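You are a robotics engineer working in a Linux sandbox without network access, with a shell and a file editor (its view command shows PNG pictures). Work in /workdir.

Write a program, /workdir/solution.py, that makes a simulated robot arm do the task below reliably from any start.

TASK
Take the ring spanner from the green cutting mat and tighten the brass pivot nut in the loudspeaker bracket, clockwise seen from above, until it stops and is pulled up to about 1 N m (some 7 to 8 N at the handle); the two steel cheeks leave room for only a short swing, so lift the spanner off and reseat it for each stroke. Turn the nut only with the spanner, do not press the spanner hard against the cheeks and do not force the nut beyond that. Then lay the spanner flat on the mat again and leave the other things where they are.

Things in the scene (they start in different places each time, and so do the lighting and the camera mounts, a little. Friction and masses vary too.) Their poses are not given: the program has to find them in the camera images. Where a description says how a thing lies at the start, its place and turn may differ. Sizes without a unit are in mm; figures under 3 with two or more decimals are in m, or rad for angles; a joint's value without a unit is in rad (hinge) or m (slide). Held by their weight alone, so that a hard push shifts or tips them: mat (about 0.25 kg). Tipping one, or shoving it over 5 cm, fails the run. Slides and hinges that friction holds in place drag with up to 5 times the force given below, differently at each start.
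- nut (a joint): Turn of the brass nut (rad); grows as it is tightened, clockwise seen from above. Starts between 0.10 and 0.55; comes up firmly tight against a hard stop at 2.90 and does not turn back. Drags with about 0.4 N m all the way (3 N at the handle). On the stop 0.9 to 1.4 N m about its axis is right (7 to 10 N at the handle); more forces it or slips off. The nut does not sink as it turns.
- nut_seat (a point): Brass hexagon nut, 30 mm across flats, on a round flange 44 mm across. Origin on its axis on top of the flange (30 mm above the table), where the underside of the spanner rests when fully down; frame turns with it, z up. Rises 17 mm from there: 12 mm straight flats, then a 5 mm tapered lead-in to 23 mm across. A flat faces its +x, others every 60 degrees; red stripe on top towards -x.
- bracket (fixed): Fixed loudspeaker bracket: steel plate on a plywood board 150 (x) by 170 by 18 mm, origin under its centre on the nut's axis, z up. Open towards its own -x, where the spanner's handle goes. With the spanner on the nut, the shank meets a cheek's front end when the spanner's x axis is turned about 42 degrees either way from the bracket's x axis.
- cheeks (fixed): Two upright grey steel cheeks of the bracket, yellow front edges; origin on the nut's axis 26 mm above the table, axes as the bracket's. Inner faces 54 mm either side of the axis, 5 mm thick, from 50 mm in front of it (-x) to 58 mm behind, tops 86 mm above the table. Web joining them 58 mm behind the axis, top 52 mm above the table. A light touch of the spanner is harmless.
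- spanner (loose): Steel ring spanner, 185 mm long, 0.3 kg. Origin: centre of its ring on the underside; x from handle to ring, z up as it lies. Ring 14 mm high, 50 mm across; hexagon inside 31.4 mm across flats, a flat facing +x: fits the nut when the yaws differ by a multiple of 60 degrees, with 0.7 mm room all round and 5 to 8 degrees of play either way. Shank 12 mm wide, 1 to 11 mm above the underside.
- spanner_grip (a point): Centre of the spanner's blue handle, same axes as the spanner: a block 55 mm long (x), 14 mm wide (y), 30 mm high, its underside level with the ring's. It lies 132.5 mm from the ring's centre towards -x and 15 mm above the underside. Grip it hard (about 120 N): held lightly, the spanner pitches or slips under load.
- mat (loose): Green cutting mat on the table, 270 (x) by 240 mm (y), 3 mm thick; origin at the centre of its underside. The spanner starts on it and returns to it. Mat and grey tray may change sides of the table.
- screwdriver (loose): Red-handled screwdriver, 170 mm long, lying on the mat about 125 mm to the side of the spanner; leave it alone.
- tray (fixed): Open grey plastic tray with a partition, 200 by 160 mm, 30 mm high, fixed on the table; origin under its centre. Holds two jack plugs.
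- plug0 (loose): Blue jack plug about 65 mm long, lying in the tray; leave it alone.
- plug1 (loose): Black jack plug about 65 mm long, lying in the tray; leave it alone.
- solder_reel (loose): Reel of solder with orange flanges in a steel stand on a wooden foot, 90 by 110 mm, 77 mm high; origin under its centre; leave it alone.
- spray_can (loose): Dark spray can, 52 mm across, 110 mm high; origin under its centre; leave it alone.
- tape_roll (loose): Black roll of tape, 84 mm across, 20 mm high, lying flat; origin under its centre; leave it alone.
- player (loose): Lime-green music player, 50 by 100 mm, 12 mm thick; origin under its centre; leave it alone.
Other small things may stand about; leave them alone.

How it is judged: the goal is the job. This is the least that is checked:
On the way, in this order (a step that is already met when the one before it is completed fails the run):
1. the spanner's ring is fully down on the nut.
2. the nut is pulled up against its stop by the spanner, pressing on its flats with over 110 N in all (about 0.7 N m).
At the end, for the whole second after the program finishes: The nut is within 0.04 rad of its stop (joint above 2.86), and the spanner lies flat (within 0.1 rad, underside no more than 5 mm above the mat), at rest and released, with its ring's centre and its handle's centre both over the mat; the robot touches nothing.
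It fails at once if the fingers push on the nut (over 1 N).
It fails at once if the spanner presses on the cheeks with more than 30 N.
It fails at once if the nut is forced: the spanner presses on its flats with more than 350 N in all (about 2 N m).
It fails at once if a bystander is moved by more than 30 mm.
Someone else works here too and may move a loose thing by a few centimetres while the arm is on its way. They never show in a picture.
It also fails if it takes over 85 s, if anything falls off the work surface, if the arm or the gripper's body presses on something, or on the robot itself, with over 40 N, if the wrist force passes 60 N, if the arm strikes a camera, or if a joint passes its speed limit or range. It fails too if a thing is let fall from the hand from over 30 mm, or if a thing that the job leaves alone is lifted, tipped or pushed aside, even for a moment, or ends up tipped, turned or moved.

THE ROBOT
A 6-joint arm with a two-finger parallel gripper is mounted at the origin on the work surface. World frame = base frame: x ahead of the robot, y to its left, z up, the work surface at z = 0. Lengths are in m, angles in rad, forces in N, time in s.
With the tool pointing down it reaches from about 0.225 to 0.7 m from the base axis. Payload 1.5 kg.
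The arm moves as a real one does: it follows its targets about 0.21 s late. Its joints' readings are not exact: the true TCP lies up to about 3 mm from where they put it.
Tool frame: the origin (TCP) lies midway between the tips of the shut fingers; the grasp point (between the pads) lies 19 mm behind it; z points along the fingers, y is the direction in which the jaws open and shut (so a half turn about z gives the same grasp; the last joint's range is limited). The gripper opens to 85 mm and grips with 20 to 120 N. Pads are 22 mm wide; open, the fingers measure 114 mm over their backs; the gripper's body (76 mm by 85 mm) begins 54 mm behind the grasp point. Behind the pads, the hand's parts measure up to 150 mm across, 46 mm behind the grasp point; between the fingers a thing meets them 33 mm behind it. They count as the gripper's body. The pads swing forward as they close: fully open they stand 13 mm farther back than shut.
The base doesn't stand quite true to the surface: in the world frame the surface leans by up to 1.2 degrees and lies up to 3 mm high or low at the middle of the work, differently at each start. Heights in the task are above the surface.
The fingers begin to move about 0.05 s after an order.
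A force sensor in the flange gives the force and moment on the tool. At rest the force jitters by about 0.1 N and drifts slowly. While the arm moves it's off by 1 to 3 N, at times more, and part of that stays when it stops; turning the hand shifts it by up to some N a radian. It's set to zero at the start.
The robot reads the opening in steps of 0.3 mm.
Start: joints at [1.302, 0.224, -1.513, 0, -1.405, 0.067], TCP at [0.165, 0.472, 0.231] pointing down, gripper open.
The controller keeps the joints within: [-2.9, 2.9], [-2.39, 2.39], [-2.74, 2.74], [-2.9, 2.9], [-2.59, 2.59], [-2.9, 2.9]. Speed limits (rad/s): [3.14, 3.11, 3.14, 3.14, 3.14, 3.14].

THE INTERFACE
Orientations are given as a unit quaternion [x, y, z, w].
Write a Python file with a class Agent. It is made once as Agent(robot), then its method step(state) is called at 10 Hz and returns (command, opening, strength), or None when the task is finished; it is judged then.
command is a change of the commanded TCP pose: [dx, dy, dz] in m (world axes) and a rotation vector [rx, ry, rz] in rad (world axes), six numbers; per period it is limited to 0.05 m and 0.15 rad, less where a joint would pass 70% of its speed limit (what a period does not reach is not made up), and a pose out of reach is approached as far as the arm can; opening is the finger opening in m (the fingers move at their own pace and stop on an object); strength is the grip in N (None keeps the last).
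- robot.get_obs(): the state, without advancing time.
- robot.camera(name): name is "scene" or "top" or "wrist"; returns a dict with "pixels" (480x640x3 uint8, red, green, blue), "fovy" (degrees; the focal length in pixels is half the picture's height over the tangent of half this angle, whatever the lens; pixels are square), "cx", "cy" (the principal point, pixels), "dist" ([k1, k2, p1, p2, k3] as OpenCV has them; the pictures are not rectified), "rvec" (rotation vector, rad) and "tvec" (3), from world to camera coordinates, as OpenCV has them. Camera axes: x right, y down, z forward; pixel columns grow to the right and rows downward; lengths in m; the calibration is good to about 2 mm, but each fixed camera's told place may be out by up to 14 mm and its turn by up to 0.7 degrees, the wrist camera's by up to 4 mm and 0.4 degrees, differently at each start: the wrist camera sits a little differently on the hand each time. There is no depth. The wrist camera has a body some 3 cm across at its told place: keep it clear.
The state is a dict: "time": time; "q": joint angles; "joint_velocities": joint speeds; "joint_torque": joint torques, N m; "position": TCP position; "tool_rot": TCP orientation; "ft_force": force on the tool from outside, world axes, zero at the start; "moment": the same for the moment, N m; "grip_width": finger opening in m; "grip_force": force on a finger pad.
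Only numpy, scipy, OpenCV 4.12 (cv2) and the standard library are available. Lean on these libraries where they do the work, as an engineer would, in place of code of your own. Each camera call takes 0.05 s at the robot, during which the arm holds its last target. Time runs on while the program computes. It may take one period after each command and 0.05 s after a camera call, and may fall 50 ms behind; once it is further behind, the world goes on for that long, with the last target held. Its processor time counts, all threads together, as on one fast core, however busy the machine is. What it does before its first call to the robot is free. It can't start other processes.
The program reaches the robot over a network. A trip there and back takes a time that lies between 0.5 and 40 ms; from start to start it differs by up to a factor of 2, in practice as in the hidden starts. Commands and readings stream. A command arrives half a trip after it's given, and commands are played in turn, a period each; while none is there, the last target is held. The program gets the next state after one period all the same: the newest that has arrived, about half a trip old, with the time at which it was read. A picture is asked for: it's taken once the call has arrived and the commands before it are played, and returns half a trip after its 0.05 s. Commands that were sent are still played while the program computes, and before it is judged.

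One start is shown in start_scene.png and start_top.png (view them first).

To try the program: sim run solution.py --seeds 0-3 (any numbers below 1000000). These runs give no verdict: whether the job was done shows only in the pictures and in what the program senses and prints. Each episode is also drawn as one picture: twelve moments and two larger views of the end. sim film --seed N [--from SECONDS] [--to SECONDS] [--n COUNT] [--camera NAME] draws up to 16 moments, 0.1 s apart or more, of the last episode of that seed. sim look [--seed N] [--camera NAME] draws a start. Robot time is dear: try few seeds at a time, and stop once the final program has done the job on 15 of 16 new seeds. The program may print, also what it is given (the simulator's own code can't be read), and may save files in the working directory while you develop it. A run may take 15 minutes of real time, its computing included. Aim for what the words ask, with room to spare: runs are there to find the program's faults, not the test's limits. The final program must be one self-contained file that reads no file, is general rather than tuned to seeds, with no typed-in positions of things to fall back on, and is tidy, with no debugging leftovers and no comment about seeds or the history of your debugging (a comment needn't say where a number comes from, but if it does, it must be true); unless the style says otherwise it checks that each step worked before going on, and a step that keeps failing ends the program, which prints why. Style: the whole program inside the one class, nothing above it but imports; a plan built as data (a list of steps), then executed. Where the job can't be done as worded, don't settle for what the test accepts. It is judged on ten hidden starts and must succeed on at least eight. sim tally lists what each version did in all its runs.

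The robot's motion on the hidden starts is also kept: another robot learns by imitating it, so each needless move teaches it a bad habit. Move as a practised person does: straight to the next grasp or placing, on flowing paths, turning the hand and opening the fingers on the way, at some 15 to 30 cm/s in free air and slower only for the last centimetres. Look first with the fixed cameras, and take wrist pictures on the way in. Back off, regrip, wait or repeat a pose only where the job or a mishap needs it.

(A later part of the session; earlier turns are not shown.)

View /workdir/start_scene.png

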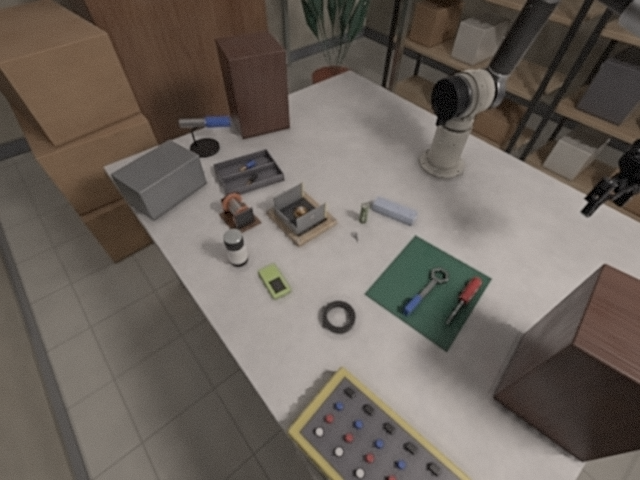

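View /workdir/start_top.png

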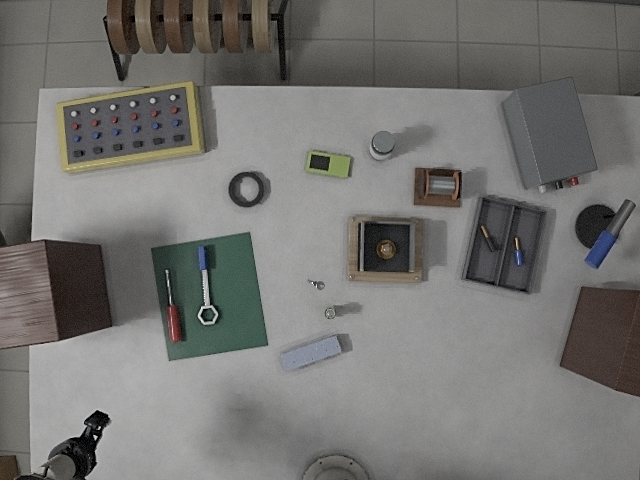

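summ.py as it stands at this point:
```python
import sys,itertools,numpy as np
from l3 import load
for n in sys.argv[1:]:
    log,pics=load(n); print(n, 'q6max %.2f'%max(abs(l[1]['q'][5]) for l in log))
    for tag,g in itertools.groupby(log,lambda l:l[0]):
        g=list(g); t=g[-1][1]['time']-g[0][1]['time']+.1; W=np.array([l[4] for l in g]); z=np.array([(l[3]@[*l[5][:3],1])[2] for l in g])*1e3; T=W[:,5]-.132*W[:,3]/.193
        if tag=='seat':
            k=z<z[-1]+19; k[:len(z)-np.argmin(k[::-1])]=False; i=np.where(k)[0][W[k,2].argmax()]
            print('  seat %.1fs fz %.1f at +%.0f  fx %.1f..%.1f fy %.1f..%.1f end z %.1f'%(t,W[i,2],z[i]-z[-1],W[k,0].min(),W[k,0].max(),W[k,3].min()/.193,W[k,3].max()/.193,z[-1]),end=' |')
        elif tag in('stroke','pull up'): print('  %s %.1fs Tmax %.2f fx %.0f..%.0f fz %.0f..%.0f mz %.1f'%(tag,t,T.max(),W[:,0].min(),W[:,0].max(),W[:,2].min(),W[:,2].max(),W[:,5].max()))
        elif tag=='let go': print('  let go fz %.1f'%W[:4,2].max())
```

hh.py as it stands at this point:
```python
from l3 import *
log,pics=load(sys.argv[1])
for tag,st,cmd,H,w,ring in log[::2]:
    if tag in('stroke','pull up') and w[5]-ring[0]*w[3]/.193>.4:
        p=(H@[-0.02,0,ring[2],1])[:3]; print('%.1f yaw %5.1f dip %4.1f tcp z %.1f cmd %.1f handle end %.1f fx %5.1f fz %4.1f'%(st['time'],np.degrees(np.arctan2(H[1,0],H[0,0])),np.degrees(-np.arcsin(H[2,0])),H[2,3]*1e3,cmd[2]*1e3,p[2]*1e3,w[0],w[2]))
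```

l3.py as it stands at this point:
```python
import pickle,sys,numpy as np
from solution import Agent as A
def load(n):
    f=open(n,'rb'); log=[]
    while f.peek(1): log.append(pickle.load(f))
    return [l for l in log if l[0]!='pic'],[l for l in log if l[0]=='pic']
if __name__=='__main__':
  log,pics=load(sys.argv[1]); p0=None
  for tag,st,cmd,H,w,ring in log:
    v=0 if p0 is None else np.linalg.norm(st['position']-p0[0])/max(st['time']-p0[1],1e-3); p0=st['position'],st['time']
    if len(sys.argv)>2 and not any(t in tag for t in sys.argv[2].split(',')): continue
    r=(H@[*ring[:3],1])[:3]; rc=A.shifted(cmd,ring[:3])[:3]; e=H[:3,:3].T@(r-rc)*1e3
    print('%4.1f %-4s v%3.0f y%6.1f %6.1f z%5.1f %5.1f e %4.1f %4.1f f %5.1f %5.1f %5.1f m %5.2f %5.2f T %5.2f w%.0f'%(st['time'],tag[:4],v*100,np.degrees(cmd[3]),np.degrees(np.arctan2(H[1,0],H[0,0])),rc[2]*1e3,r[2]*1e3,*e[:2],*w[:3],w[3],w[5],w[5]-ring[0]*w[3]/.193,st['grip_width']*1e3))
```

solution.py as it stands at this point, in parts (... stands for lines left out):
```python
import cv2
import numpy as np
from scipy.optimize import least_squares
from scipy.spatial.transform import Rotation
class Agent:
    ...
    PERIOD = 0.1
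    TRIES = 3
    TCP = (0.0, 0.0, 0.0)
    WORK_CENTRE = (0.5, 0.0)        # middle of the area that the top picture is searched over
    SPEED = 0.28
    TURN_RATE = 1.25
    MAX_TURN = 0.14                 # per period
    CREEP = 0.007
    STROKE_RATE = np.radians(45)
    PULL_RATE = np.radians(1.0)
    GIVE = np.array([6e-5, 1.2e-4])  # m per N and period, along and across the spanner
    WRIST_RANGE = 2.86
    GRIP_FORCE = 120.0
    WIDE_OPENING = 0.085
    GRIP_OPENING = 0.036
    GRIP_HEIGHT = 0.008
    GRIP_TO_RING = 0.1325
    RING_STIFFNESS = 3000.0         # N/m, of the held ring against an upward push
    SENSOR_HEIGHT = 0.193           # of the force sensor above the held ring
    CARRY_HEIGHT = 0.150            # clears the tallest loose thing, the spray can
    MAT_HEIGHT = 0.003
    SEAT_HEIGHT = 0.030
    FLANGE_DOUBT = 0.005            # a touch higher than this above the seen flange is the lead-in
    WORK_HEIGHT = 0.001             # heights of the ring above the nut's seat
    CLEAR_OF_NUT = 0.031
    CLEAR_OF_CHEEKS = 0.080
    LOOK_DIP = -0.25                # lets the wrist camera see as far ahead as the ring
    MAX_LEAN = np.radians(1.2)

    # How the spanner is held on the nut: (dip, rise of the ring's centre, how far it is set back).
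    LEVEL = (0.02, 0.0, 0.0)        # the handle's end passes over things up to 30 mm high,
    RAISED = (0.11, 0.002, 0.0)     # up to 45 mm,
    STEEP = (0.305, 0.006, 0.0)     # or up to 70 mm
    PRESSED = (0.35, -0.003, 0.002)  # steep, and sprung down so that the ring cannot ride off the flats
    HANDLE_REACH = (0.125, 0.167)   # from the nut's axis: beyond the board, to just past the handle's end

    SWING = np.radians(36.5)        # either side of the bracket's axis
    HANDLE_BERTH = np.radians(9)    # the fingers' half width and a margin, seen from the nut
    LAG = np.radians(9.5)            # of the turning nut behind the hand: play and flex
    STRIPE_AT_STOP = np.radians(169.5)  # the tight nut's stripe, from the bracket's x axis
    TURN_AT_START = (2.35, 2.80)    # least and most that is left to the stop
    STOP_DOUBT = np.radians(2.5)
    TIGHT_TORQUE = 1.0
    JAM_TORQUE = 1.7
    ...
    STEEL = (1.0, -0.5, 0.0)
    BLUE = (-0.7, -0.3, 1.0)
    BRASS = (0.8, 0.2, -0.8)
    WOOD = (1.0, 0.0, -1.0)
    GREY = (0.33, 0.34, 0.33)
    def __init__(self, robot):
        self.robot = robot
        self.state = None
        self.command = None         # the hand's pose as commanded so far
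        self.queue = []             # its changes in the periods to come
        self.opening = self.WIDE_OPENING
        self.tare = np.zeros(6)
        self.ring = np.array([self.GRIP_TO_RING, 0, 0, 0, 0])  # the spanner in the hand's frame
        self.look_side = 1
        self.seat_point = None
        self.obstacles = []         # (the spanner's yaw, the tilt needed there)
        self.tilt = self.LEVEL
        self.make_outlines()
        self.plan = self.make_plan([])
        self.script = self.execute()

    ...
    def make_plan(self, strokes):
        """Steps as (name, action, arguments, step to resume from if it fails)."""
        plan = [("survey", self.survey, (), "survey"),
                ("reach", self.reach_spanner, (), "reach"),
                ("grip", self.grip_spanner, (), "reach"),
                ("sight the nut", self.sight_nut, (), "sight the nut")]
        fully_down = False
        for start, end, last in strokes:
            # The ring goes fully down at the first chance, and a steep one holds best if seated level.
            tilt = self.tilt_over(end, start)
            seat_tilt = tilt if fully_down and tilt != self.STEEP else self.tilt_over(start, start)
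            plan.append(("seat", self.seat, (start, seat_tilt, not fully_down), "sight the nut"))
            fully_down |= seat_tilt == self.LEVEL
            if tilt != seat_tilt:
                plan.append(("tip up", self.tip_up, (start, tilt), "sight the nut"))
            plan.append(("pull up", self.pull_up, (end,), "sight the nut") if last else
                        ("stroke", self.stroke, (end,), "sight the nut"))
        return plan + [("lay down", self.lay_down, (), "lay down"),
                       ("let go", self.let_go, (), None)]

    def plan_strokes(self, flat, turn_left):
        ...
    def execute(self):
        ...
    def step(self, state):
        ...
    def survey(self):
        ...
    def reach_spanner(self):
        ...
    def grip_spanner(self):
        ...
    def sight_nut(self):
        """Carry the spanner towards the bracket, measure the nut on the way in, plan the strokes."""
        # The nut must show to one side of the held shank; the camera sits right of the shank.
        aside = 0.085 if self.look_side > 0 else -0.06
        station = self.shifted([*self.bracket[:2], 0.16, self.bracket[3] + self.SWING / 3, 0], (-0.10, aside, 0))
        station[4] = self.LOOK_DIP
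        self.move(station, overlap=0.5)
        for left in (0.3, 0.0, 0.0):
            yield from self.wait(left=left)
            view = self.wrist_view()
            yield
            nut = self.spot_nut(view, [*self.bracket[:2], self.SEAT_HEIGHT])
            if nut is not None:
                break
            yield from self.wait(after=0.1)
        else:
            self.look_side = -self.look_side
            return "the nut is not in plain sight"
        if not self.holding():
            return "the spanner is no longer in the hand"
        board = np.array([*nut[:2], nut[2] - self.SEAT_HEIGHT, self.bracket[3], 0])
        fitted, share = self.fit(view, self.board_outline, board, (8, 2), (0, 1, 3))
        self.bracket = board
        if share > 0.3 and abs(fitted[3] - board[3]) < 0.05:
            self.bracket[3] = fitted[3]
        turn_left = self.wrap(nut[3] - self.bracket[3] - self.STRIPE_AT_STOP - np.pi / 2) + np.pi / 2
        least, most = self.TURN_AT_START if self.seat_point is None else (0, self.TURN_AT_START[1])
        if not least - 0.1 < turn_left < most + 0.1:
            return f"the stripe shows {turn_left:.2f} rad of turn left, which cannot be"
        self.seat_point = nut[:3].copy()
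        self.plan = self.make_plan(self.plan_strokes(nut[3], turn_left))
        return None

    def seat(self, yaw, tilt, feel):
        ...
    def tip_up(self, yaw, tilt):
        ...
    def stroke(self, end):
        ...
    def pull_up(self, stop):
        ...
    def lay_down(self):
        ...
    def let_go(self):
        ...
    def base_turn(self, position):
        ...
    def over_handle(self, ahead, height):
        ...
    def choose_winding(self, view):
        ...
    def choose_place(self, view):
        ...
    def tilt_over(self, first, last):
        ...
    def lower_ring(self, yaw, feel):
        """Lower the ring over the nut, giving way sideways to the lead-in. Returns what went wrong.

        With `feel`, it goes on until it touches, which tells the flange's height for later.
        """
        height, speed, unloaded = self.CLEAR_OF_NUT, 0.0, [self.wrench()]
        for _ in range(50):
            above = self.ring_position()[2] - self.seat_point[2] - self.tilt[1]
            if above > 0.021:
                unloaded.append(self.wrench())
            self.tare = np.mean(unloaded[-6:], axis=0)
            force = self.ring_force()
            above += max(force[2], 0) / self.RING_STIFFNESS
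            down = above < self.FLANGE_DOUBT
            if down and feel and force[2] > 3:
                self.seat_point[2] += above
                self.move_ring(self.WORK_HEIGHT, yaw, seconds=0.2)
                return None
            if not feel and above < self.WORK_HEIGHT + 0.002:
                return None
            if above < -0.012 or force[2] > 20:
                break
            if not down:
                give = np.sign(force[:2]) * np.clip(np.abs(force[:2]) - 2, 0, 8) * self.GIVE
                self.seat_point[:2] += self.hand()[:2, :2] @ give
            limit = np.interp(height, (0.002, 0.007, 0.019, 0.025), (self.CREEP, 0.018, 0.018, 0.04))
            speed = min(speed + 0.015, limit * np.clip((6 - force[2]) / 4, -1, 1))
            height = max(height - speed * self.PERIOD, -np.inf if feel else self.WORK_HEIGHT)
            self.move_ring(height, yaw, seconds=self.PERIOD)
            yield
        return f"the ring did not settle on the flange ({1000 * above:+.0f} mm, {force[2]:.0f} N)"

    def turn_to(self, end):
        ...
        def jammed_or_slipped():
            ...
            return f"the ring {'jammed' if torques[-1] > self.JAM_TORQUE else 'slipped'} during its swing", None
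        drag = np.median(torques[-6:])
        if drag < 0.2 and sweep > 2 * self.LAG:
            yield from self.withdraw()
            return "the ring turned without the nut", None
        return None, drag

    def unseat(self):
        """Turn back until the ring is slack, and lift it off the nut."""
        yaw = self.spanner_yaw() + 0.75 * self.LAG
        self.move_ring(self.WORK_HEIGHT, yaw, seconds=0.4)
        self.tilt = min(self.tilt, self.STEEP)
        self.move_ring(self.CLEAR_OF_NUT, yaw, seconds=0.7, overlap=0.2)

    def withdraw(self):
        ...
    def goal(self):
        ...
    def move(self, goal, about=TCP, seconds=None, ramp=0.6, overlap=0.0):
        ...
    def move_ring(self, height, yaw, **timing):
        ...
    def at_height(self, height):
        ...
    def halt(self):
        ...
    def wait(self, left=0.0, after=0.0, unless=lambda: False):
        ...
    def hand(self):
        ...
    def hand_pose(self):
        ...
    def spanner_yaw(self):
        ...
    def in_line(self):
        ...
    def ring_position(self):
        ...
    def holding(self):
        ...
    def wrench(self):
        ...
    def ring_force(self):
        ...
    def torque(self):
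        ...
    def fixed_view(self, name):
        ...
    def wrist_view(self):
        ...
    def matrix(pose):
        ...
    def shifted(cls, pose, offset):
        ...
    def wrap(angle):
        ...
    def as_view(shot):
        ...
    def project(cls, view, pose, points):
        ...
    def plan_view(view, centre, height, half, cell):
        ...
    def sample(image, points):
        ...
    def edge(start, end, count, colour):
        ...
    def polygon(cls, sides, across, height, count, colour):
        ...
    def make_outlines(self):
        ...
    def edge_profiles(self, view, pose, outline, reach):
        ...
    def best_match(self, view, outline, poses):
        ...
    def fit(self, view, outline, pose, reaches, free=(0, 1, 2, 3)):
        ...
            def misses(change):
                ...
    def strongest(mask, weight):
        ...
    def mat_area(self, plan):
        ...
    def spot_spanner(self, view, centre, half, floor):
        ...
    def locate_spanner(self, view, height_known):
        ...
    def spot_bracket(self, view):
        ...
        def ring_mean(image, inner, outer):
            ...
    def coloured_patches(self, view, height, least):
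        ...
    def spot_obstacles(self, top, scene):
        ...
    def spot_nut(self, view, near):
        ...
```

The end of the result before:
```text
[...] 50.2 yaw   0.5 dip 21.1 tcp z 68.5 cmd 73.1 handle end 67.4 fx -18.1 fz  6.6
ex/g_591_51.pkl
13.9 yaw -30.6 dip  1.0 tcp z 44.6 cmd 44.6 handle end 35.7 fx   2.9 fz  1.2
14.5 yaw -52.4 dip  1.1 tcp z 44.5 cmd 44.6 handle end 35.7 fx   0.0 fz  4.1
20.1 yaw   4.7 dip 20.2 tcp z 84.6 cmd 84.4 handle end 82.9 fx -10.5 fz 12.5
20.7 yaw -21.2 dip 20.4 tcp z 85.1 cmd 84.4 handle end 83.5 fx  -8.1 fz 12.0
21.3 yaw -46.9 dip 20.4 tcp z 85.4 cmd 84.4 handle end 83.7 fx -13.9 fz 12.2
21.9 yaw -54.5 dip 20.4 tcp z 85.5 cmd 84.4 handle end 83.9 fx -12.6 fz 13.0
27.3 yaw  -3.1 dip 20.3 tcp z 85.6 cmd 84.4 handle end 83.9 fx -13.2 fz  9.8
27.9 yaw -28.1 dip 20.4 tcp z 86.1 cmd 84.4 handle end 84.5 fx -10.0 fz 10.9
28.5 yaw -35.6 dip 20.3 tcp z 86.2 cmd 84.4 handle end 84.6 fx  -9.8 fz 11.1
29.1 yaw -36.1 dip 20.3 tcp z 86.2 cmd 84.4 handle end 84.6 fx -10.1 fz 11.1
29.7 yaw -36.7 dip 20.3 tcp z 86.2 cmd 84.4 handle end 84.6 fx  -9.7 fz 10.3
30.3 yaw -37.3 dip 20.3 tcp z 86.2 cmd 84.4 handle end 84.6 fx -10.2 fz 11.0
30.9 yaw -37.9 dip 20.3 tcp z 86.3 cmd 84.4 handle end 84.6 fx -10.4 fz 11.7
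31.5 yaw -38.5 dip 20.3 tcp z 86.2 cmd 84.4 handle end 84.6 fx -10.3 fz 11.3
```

```bash
cd /workdir && python3 - <<'E'
s=open('solution.py').read()
def r(a,b,n=1):
    global s
    assert s.count(a)==n,(a,s.count(a))
    s=s.replace(a,b)
r("STEEP = (0.305, 0.006, 0.0)  ","STEEP = (0.275, 0.005, 0.0)  ")
r("(0.35, -0.003, 0.002)","(0.32, -0.0015, 0.001)")
r("        fully_down = False\n","        fully_down = self.flange_height is not None\n")
r("        self.seat_point = None\n","        self.seat_point = None\n        self.flange_height = None   # known once the ring has been fully down\n")
r("        self.seat_point = nut[:3].copy()\n","        self.seat_point = np.array([*nut[:2], nut[2] if self.flange_height is None else self.flange_height])\n")
r("                self.seat_point[2] += above\n","                self.seat_point[2] += above\n                if self.tilt == self.LEVEL:\n                    self.flange_height = self.seat_point[2]\n")
open('solution.py','w').write(s)
E
rm ex/g_*; cat solution.py dev_tail.py > dev.py; sim run dev.py --seeds 107,118,135 | grep -v spanner\ \\[; sim tally | tail -2;  python3 summ.py ex/g_*; for f in ex/g_*; do echo $f; python3 hh.py $f | awk 'NR%4==0'; done
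```

```text
seed 107: ran (42.74 s)
  peaks (forces smoothed over 0.04 s; joint_speed as a share of its limit): {'wrist_N': 19.63, 'joint_speed': 0.43}
  printed:
    ex/g_570_-34.pkl
    9.6 strokes [ 13.6 -36.5  33.  -36.5  33.  -20. ] bracket yaw 9.4 top 9.3 seat [569.7 -21.6  30.9] ring [132.3  -0.7  -9.2  -0.5   0. ]
    Nut dragged with 1.07 N m and was pulled up to 1.20 N m, -0.3 degrees from where its stop was expected.
    Done: the nut is tight and the spanner is back on the mat.
seed 118: ran (41.53 s)
  peaks (forces smoothed over 0.04 s; joint_speed as a share of its limit): {'wrist_N': 20.89, 'joint_speed': 0.52}
  printed:
    ex/g_570_-25.pkl
    7.7 strokes [ 14.6 -36.5  33.  -36.5  33.  -20. ] bracket yaw -11.1 top -11.6 seat [573.1 -29.6  29.3] ring [133.4  -0.6  -9.3  -0.4   0. ]
    Nut dragged with 1.13 N m and was pulled up to 1.23 N m, +0.8 degrees from where its stop was expected.
    Done: the nut is tight and the spanner is back on the mat.
seed 135: ran (44.63 s)
  peaks (forces smoothed over 0.04 s; joint_speed as a share of its limit): {'wrist_N': 23.11, 'joint_speed': 0.53}
  printed:
    ex/g_573_-28.pkl
    8.5 strokes [ 30.2 -36.5  33.  -36.5  33.  -20. ] bracket yaw 19.6 top 19.8 seat [579.1 -22.8  30. ] ring [133.   -1.3  -8.9  -0.4   0. ]
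    Nut dragged with 1.14 N m and was pulled up to 1.26 N m, +2.3 degrees from where its stop was expected.
    Done: the nut is tight and the spanner is back on the mat.
seed 107 drawn, picture: /workdir/pics/film_125_107.png
seed 118 drawn, picture: /workdir/pics/film_125_118.png
seed 135 drawn, picture: /workdir/pics/film_125_135.png
3 run
version 23, dev.py: 3 runs, on seeds 107,118,135; peak wrist force 23 N, highest fall 0 mm, largest shift of a thing to be left alone 0 mm
The program as it stands hasn't run.
ex/g_570_-25.pkl q6max 2.53
  seat 3.7s fz 2.3 at +0  fx -1.5..0.2 fy -0.1..0.5 end z 29.2 |  stroke 3.1s Tmax 1.16 fx -15..2 fz -0..13 mz 1.1
  seat 3.8s fz 0.3 at +1  fx -0.2..0.8 fy -0.1..1.1 end z 33.1 |  stroke 3.5s Tmax 1.21 fx -16..0 fz -3..13 mz 1.1
  seat 3.8s fz 0.6 at +0  fx -1.5..0.2 fy -0.2..0.1 end z 33.0 |  pull up 6.7s Tmax 1.23 fx -19..-1 fz -1..12 mz 0.9
  let go fz 4.6
ex/g_570_-34.pkl q6max 2.41
  seat 3.9s fz 2.3 at +0  fx -0.8..4.1 fy -0.2..0.4 end z 29.3 |  stroke 3.1s Tmax 1.17 fx -17..6 fz -3..15 mz 1.1
  seat 3.7s fz 0.7 at +14  fx -0.5..0.4 fy -0.1..0.0 end z 33.7 |  stroke 3.5s Tmax 1.23 fx -20..-1 fz -3..13 mz 0.8
  seat 3.7s fz 1.2 at +0  fx -0.9..-0.0 fy -0.2..0.0 end z 33.7 |  pull up 5.6s Tmax 1.19 fx -20..-1 fz -1..13 mz 0.8
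  let go fz 5.4
ex/g_573_-28.pkl q6max 2.86
  seat 3.7s fz 4.2 at +10  fx -0.5..15.4 fy -0.1..1.9 end z 30.5 |  stroke 3.5s Tmax 1.22 fx -20..3 fz -1..13 mz 1.0
  seat 3.7s fz 1.2 at +4  fx -1.6..0.5 fy -0.7..0.0 end z 34.2 |  stroke 3.5s Tmax 1.21 fx -18..3 fz -2..12 mz 0.8
  seat 4.2s fz 9.8 at +0  fx -9.8..-0.0 fy -2.0..0.0 end z 34.2 |  pull up 8.2s Tmax 1.26 fx -11..1 fz 0..10 mz 0.6
  let go fz 5.9
ex/g_570_-25.pkl
13.9 yaw -31.6 dip 18.5 tcp z 82.3 cmd 80.2 handle end 79.9 fx  -9.8 fz 11.1
14.7 yaw -46.8 dip 18.4 tcp z 82.3 cmd 80.2 handle end 79.8 fx  -9.2 fz 11.0
21.3 yaw  -4.9 dip 18.9 tcp z 80.0 cmd 80.2 handle end 77.7 fx -16.0 fz 11.4
22.1 yaw -39.4 dip 18.6 tcp z 81.2 cmd 80.2 handle end 78.8 fx  -6.5 fz  4.1
22.9 yaw -45.6 dip 18.5 tcp z 81.2 cmd 85.0 handle end 78.7 fx  -9.7 fz  6.8
29.3 yaw  -4.3 dip 18.9 tcp z 79.9 cmd 80.2 handle end 77.6 fx -19.1 fz 11.8
30.1 yaw -27.5 dip 18.6 tcp z 81.7 cmd 80.2 handle end 79.2 fx  -5.8 fz  4.2
30.9 yaw -28.4 dip 18.6 tcp z 81.7 cmd 80.2 handle end 79.2 fx  -5.9 fz  4.3
31.7 yaw -29.2 dip 18.6 tcp z 81.7 cmd 80.2 handle end 79.2 fx  -5.5 fz  4.9
32.5 yaw -30.0 dip 18.6 tcp z 81.7 cmd 80.2 handle end 79.2 fx  -5.4 fz  4.7
33.3 yaw -30.8 dip 18.6 tcp z 81.6 cmd 80.2 handle end 79.2 fx  -6.0 fz  4.1
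34.1 yaw -31.6 dip 18.6 tcp z 81.6 cmd 80.2 handle end 79.2 fx  -6.4 fz  4.6
ex/g_570_-34.pkl
15.9 yaw  -6.7 dip 18.7 tcp z 79.8 cmd 80.3 handle end 77.4 fx  -7.7 fz  7.2
16.7 yaw -26.4 dip 18.5 tcp z 80.9 cmd 80.3 handle end 78.5 fx  -5.1 fz  2.9
23.3 yaw  16.1 dip 18.9 tcp z 80.6 cmd 80.3 handle end 78.3 fx -19.7 fz  9.4
24.1 yaw -18.5 dip 18.7 tcp z 80.3 cmd 80.3 handle end 78.0 fx  -4.7 fz  4.9
24.9 yaw -25.4 dip 18.5 tcp z 81.1 cmd 85.0 handle end 78.7 fx -10.9 fz  4.0
31.3 yaw  12.4 dip 18.9 tcp z 80.5 cmd 80.3 handle end 78.2 fx -20.1 fz  8.5
32.1 yaw  -7.1 dip 18.8 tcp z 79.1 cmd 80.3 handle end 76.8 fx -14.2 fz 11.9
32.9 yaw  -7.9 dip 18.8 tcp z 79.1 cmd 80.3 handle end 76.8 fx -13.8 fz 11.0
33.7 yaw  -8.7 dip 18.8 tcp z 79.2 cmd 80.3 handle end 76.9 fx -12.6 fz 10.4
34.5 yaw  -9.5 dip 18.8 tcp z 79.3 cmd 80.3 handle end 77.0 fx -11.6 fz 10.2
ex/g_573_-28.pkl
14.7 yaw  15.7 dip 18.9 tcp z 82.4 cmd 80.9 handle end 80.4 fx -19.5 fz 12.6
15.5 yaw -14.0 dip 18.7 tcp z 80.4 cmd 80.9 handle end 78.4 fx  -0.3 fz  7.1
21.9 yaw  46.6 dip 18.7 tcp z 80.8 cmd 80.9 handle end 78.8 fx -11.9 fz  4.6
22.7 yaw  12.5 dip 18.9 tcp z 80.1 cmd 80.9 handle end 78.2 fx -17.8 fz  7.6
23.5 yaw -15.4 dip 18.7 tcp z 79.2 cmd 80.9 handle end 77.2 fx   1.7 fz  2.4
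30.5 yaw  39.3 dip 18.7 tcp z 81.4 cmd 80.9 handle end 79.4 fx  -7.1 fz  3.2
31.3 yaw   7.1 dip 18.8 tcp z 80.5 cmd 80.9 handle end 78.6 fx  -7.3 fz  6.0
32.1 yaw   2.6 dip 18.8 tcp z 80.0 cmd 80.9 handle end 78.0 fx  -5.8 fz  7.6
32.9 yaw   1.8 dip 18.8 tcp z 79.8 cmd 80.9 handle end 77.9 fx  -4.7 fz  7.8
33.7 yaw   1.0 dip 18.8 tcp z 79.7 cmd 80.9 handle end 77.7 fx  -4.7 fz  7.7
34.5 yaw   0.3 dip 18.7 tcp z 79.6 cmd 80.9 handle end 77.6 fx  -4.0 fz  8.2
35.3 yaw  -0.5 dip 18.7 tcp z 79.4 cmd 80.9 handle end 77.4 fx  -3.1 fz  9.2
36.1 yaw  -1.3 dip 18.7 tcp z 79.4 cmd 80.9 handle end 77.4 fx  -2.9 fz  8.9
36.9 yaw  -2.1 dip 18.7 tcp z 79.4 cmd 80.9 handle end 77.4 fx  -4.2 fz  9.2
```

```bash
cd /workdir && for f in ex/g_*; do python3 l3.py $f pull | awk '{printf "%s ",$(NF-1)}' | tail -c 190; echo; done; awk 'length>116{print FNR": "length}' solution.py; sed -n 8,125p solution.py; sed -n '/def seat(self/,/def lay_down/p' solution.py
```

```text
1.11 1.11 1.12 1.11 1.14 1.18 1.16 1.16 1.15 1.15 1.14 1.17 1.14 1.14 1.13 1.15 1.14 1.13 1.15 1.13 1.11 1.10 1.11 1.10 1.12 1.10 1.10 1.07 1.07 1.09 1.10 1.18 1.18 1.23 1.22 1.16 0.67 0.26 
1.09 1.09 1.08 1.05 1.03 1.08 1.07 1.07 1.07 1.07 1.08 1.05 1.07 1.06 1.05 1.05 1.03 1.03 1.05 1.05 1.03 1.03 1.05 1.04 1.04 1.03 1.05 1.05 1.04 1.04 1.03 1.11 1.16 1.20 1.15 1.10 0.41 0.16 
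1.13 1.13 1.12 1.13 1.12 1.12 1.13 1.13 1.12 1.12 1.12 1.13 1.12 1.13 1.12 1.14 1.13 1.12 1.13 1.14 1.13 1.13 1.13 1.11 1.12 1.13 1.12 1.13 1.13 1.13 1.15 1.21 1.22 1.26 1.19 1.15 0.37 0.27 
    """Tightens the bracket's nut with the ring spanner and lays the spanner back on the mat.

    A pose is (x, y, z, yaw, dip), dip being the nose-down pitch. The hand's frame is the tool's
    with z turned upwards; its x axis, the wrist camera's side, points at the held spanner's ring.
    Steps are generators that yield once per period and return None, or what went wrong.
    """

    PERIOD = 0.1
    TRIES = 3
    TCP = (0.0, 0.0, 0.0)
    WORK_CENTRE = (0.5, 0.0)        # middle of the area that the top picture is searched over

    SPEED = 0.28
    TURN_RATE = 1.25
    MAX_TURN = 0.14                 # per period
    CREEP = 0.007
    STROKE_RATE = np.radians(45)
    PULL_RATE = np.radians(1.0)
    GIVE = np.array([6e-5, 1.2e-4])  # m per N and period, along and across the spanner
    WRIST_RANGE = 2.86

    GRIP_FORCE = 120.0
    WIDE_OPENING = 0.085
    GRIP_OPENING = 0.036
    GRIP_HEIGHT = 0.008
    GRIP_TO_RING = 0.1325
    RING_STIFFNESS = 3000.0         # N/m, of the held ring against an upward push
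    SENSOR_HEIGHT = 0.193           # of the force sensor above the held ring

    CARRY_HEIGHT = 0.150            # clears the tallest loose thing, the spray can
    MAT_HEIGHT = 0.003
    SEAT_HEIGHT = 0.030
    FLANGE_DOUBT = 0.005            # a touch higher than this above the seen flange is the lead-in
    WORK_HEIGHT = 0.001             # heights of the ring above the nut's seat
    CLEAR_OF_NUT = 0.031
    CLEAR_OF_CHEEKS = 0.080
    LOOK_DIP = -0.25                # lets the wrist camera see as far ahead as the ring
    MAX_LEAN = np.radians(1.2)

    # How the spanner is held on the nut: (dip, rise of the ring's centre, how far it is set back).
    LEVEL = (0.02, 0.0, 0.0)        # the handle's end passes over things up to 30 mm high,
    RAISED = (0.11, 0.002, 0.0)     # up to 45 mm,
    STEEP = (0.275, 0.005, 0.0)     # or up to 70 mm
    PRESSED = (0.32, -0.0015, 0.001)  # steep, and sprung down so that the ring cannot ride off the flats
    HANDLE_REACH = (0.125, 0.167)   # from the nut's axis: beyond the board, to just past the handle's end

    SWING = np.radians(36.5)        # either side of the bracket's axis
    HANDLE_BERTH = np.radians(9)    # the fingers' half width and a margin, seen from the nut
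    LAG = np.radians(9.5)            # of the turning nut behind the hand: play and flex
    STRIPE_AT_STOP = np.radians(169.5)  # the tight nut's stripe, from the bracket's x axis
    TURN_AT_START = (2.35, 2.80)    # least and most that is left to the stop
    STOP_DOUBT = np.radians(2.5)
    TIGHT_TORQUE = 1.0
    JAM_TORQUE = 1.7

    # Colour weights (red, green, blue) in which a part is brighter than what surrounds it.
    STEEL = (1.0, -0.5, 0.0)
    BLUE = (-0.7, -0.3, 1.0)
    BRASS = (0.8, 0.2, -0.8)
    WOOD = (1.0, 0.0, -1.0)
    GREY = (0.33, 0.34, 0.33)

    def __init__(self, robot):
        self.robot = robot
        self.state = None
        self.command = None         # the hand's pose as commanded so far
        self.queue = []             # its changes in the periods to come
        self.opening = self.WIDE_OPENING
        self.tare = np.zeros(6)
        self.ring = np.array([self.GRIP_TO_RING, 0, 0, 0, 0])  # the spanner in the hand's frame
        self.look_side = 1
        self.seat_point = None
        self.flange_height = None   # known once the ring has been fully down
        self.obstacles = []         # (the spanner's yaw, the tilt needed there)
        self.tilt = self.LEVEL
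        self.make_outlines()
        self.plan = self.make_plan([])
        self.script = self.execute()

    # -------------------------------------------------------------------- plan

    def make_plan(self, strokes):
        """Steps as (name, action, arguments, step to resume from if it fails)."""
        plan = [("survey", self.survey, (), "survey"),
                ("reach", self.reach_spanner, (), "reach"),
                ("grip", self.grip_spanner, (), "reach"),
                ("sight the nut", self.sight_nut, (), "sight the nut")]
        fully_down = self.flange_height is not None
        for start, end, last in strokes:
            # The ring goes fully down at the first chance, and a steep one holds best if seated level.
            tilt = self.tilt_over(end, start)
            seat_tilt = tilt if fully_down and tilt != self.STEEP else self.tilt_over(start, start)
            plan.append(("seat", self.seat, (start, seat_tilt, not fully_down), "sight the nut"))
            fully_down |= seat_tilt == self.LEVEL
            if tilt != seat_tilt:
                plan.append(("tip up", self.tip_up, (start, tilt), "sight the nut"))
            plan.append(("pull up", self.pull_up, (end,), "sight the nut") if last else
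                        ("stroke", self.stroke, (end,), "sight the nut"))
        return plan + [("lay down", self.lay_down, (), "lay down"),
                       ("let go", self.let_go, (), None)]

    def plan_strokes(self, flat, turn_left):
        """Strokes as (spanner's yaw at the start, at the end, whether it ends on the stop)."""
        axis, sixth = self.bracket[3], np.pi / 3
        strokes = []
        while True:
            start = axis + self.SWING - (axis + self.SWING - flat) % sixth
            room = start - self.LAG - (axis - self.SWING)
            if turn_left + self.STOP_DOUBT < room:
                return strokes + [(start, start - self.LAG - turn_left, True)]
            turn = min(room, turn_left - self.STOP_DOUBT)
            strokes.append((start, start - self.LAG - turn, False))
            flat, turn_left = start - turn, turn_left - turn

    def execute(self):
        failures = {}
        index = 0
        while index < len(self.plan):
    def seat(self, yaw, tilt, feel):
        """Bring the ring over the nut, in line with its flats, and lower it onto the flange."""
        if self.goal()[4] < 0:
            self.tilt = tilt
            self.move_ring(self.CLEAR_OF_CHEEKS, yaw, seconds=1.1, overlap=0.3)
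            self.move_ring(self.CLEAR_OF_NUT, yaw, seconds=0.7, overlap=0.4)
        else:
            # The handle is lowered only once it has swung back over whatever it was tipped up for.
            self.tilt = max(self.tilt, tilt)
            self.move_ring(self.CLEAR_OF_NUT, yaw, seconds=1.3, ramp=0.4, overlap=0.2)
            if tilt != self.tilt:
                self.tilt = tilt
                self.move_ring(self.CLEAR_OF_NUT, yaw, seconds=0.7, overlap=0.2)
        yield from self.wait()
        if not (yield from self.wait(after=1.0, unless=self.in_line)):
            self.command = self.hand_pose()
            self.move_ring(self.CLEAR_OF_NUT, yaw, seconds=0.4)
            yield from self.wait(after=0.3)
        problem = yield from self.lower_ring(yaw, feel)
        if problem is not None:
            yield from self.withdraw()
        return problem

    def tip_up(self, yaw, tilt):
        """Raise the handle of the seated spanner, so that it will pass over what stands in its swing."""
        self.tilt = tilt
        self.move_ring(self.WORK_HEIGHT, yaw, seconds=0.5 + tilt[0], overlap=0.1)
        if (yield from self.wait(left=0.1, unless=lambda: abs(self.ring_force()[2]) > 20)):
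            yield from self.withdraw()
            return "the ring jammed on the nut"
        return None

    def stroke(self, end):
        """Turn the nut as far as the cheeks allow, then lift the ring off."""
        problem, _ = yield from self.turn_to(end)
        if problem is None:
            self.unseat()
            yield from self.wait(left=0.2)
        return problem

    def pull_up(self, stop):
        """Turn the nut to just short of its stop, then feel for the stop and pull up against it."""
        problem, drag = yield from self.turn_to(stop + self.STOP_DOUBT)
        if problem is not None:
            return problem
        tight = max(self.TIGHT_TORQUE, drag + 0.1)
        last = max(stop - 3 * self.STOP_DOUBT, self.bracket[3] - self.SWING)
        while self.torque() < tight and self.command[3] + self.ring[3] > last:
            yaw = self.goal()[3] + self.ring[3] - self.PULL_RATE * self.PERIOD
            self.move_ring(self.WORK_HEIGHT, yaw, seconds=self.PERIOD)
            yield
        peak, late = self.torque(), stop - self.spanner_yaw()
        if peak < tight:
            yield from self.withdraw()
            return "the nut did not come up against its stop"
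        self.unseat()
        for _ in range(4):
            yield
            peak = max(peak, self.torque())
        print(f"Nut dragged with {drag:.2f} N m and was pulled up to {peak:.2f} N m, "
              f"{np.degrees(late):+.1f} degrees from where its stop was expected.")
        yield from self.wait(left=0.4)
        return None

    def lay_down(self):
```

```bash
cd /workdir && python3 - <<'E'
s=open('solution.py').read()
def r(a,b,n=1):
    global s
    assert s.count(a)==n,(a,s.count(a))
    s=s.replace(a,b)
r("        if self.goal()[4] < 0:\n","        if np.isclose(self.goal()[4], self.LOOK_DIP):\n")
r("            self.tilt = max(self.tilt, tilt)\n","")
r('''            self.unseat()
            yield from self.wait(left=0.2)
''','''            self.unseat(self.tilt_over(end, self.bracket[3] + self.SWING))
            yield from self.wait(left=0.2)
''')
r("self.unseat()","self.unseat(min(self.tilt, self.STEEP))",2)
r("def unseat(self):","def unseat(self, tilt):")
r("and lift it off the nut.\"","and lift it off the nut, taking up a tilt.\"")
r("        self.tilt = min(self.tilt, self.STEEP)\n","        self.tilt = tilt\n")
r("np.radians(9.5)            #","np.radians(9.5)           #")
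open('solution.py','w').write(s)
E
rm ex/g_*; cat solution.py dev_tail.py > dev.py; sim run dev.py --seeds 0,116,121 | grep -v spanner\ \\[; sim tally | tail -2;  python3 summ.py ex/g_*; ls ex
```

```text
seed 0: ran (39.14 s)
  peaks (forces smoothed over 0.04 s; joint_speed as a share of its limit): {'wrist_N': 24.37, 'joint_speed': 0.35}
  printed:
    ex/g_591_51.pkl
    8.4 strokes [ 14.1 -36.5  33.  -36.5  33.  -20. ] bracket yaw -19.1 top -19.9 seat [579.7  47.3  35.7] ring [132.1  -0.8  -9.2  -0.7   0. ]
    Nut dragged with 1.00 N m and was pulled up to 1.11 N m, -0.4 degrees from where its stop was expected.
    Done: the nut is tight and the spanner is back on the mat.
seed 116: ran (34.45 s)
  peaks (forces smoothed over 0.04 s; joint_speed as a share of its limit): {'wrist_N': 26.24, 'joint_speed': 0.44}
  printed:
    ex/g_513_-68.pkl
    6.0 strokes [ 21.9 -36.5  33.  -36.5  33.  -20. ] bracket yaw 18.7 top 17.6 seat [522.7 -85.4  34.6] ring [131.8   0.7  -9.2   0.2   0. ]
    Nut dragged with 0.46 N m and was pulled up to 1.04 N m, -1.5 degrees from where its stop was expected.
    Done: the nut is tight and the spanner is back on the mat.
seed 121: ran (45.63 s)
  peaks (forces smoothed over 0.04 s; joint_speed as a share of its limit): {'wrist_N': 22.34, 'joint_speed': 0.41}
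  printed:
    ex/g_567_26.pkl
    11.2 strokes [ 28.5 -36.5  33.  -36.5  33.  -20. ] bracket yaw 3.6 top 2.8 seat [577.5  36.2  32.1] ring [130.7   0.3  -8.9  -0.    0. ]
    Nut dragged with 1.13 N m and was pulled up to 1.29 N m, -0.0 degrees from where its stop was expected.
    Done: the nut is tight and the spanner is back on the mat.
seed 0 drawn, picture: /workdir/pics/film_128_0.png
seed 116 drawn, picture: /workdir/pics/film_128_116.png
seed 121 drawn, picture: /workdir/pics/film_128_121.png
3 run
version 24, dev.py: 3 runs, on seeds 0,116,121; peak wrist force 26 N, highest fall 0 mm, largest shift of a thing to be left alone 0 mm
The program as it stands hasn't run.
ex/g_513_-68.pkl q6max 1.21
  seat 5.5s fz 12.4 at +8  fx -8.5..1.4 fy -0.0..4.8 end z 30.2 |  stroke 3.0s Tmax 0.59 fx -9..9 fz -4..5 mz 0.5
  seat 3.1s fz 0.9 at +6  fx -0.4..0.4 fy -0.1..1.1 end z 34.3 |  stroke 3.1s Tmax 0.58 fx -3..8 fz -2..3 mz 0.8
  seat 3.1s fz -0.1 at +0  fx -0.5..0.3 fy -0.1..0.9 end z 34.3 |  pull up 3.8s Tmax 1.05 fx -2..12 fz -7..3 mz 0.6
  let go fz 5.1
ex/g_567_26.pkl q6max 2.86
  seat 4.3s fz 3.0 at +0  fx -0.1..1.6 fy -0.1..0.6 end z 27.8 |  stroke 3.4s Tmax 1.19 fx -12..4 fz -2..16 mz 1.4
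  seat 3.8s fz 0.7 at +16  fx -0.5..0.3 fy -0.0..0.6 end z 32.1 |  stroke 3.5s Tmax 1.22 fx -18..1 fz -2..16 mz 1.1
  seat 3.8s fz 1.1 at +0  fx -0.2..0.4 fy -0.2..0.5 end z 32.1 |  pull up 6.0s Tmax 1.29 fx -18..0 fz -1..16 mz 1.1
  let go fz 6.0
ex/g_591_51.pkl q6max 1.30
  seat 4.3s fz 1.8 at +0  fx 0.2..3.9 fy -0.2..0.1 end z 31.4 |  stroke 2.8s Tmax 0.90 fx 0..15 fz -4..5 mz 1.3
  seat 3.5s fz 3.7 at +8  fx 0.1..2.8 fy -0.7..0.1 end z 39.3 |  stroke 3.5s Tmax 1.04 fx -13..5 fz 2..15 mz 1.4
  seat 3.5s fz 1.0 at +0  fx -0.9..0.4 fy -1.1..0.0 end z 39.6 |  pull up 5.6s Tmax 1.11 fx -15..-1 fz 1..9 mz 1.2
  let go fz 7.3
e_524_14.pkl
e_524_6.pkl
e_580_14.pkl
f_523.pkl
f_579.pkl
g_513_-68.pkl
g_567_26.pkl
g_591_51.pkl
```

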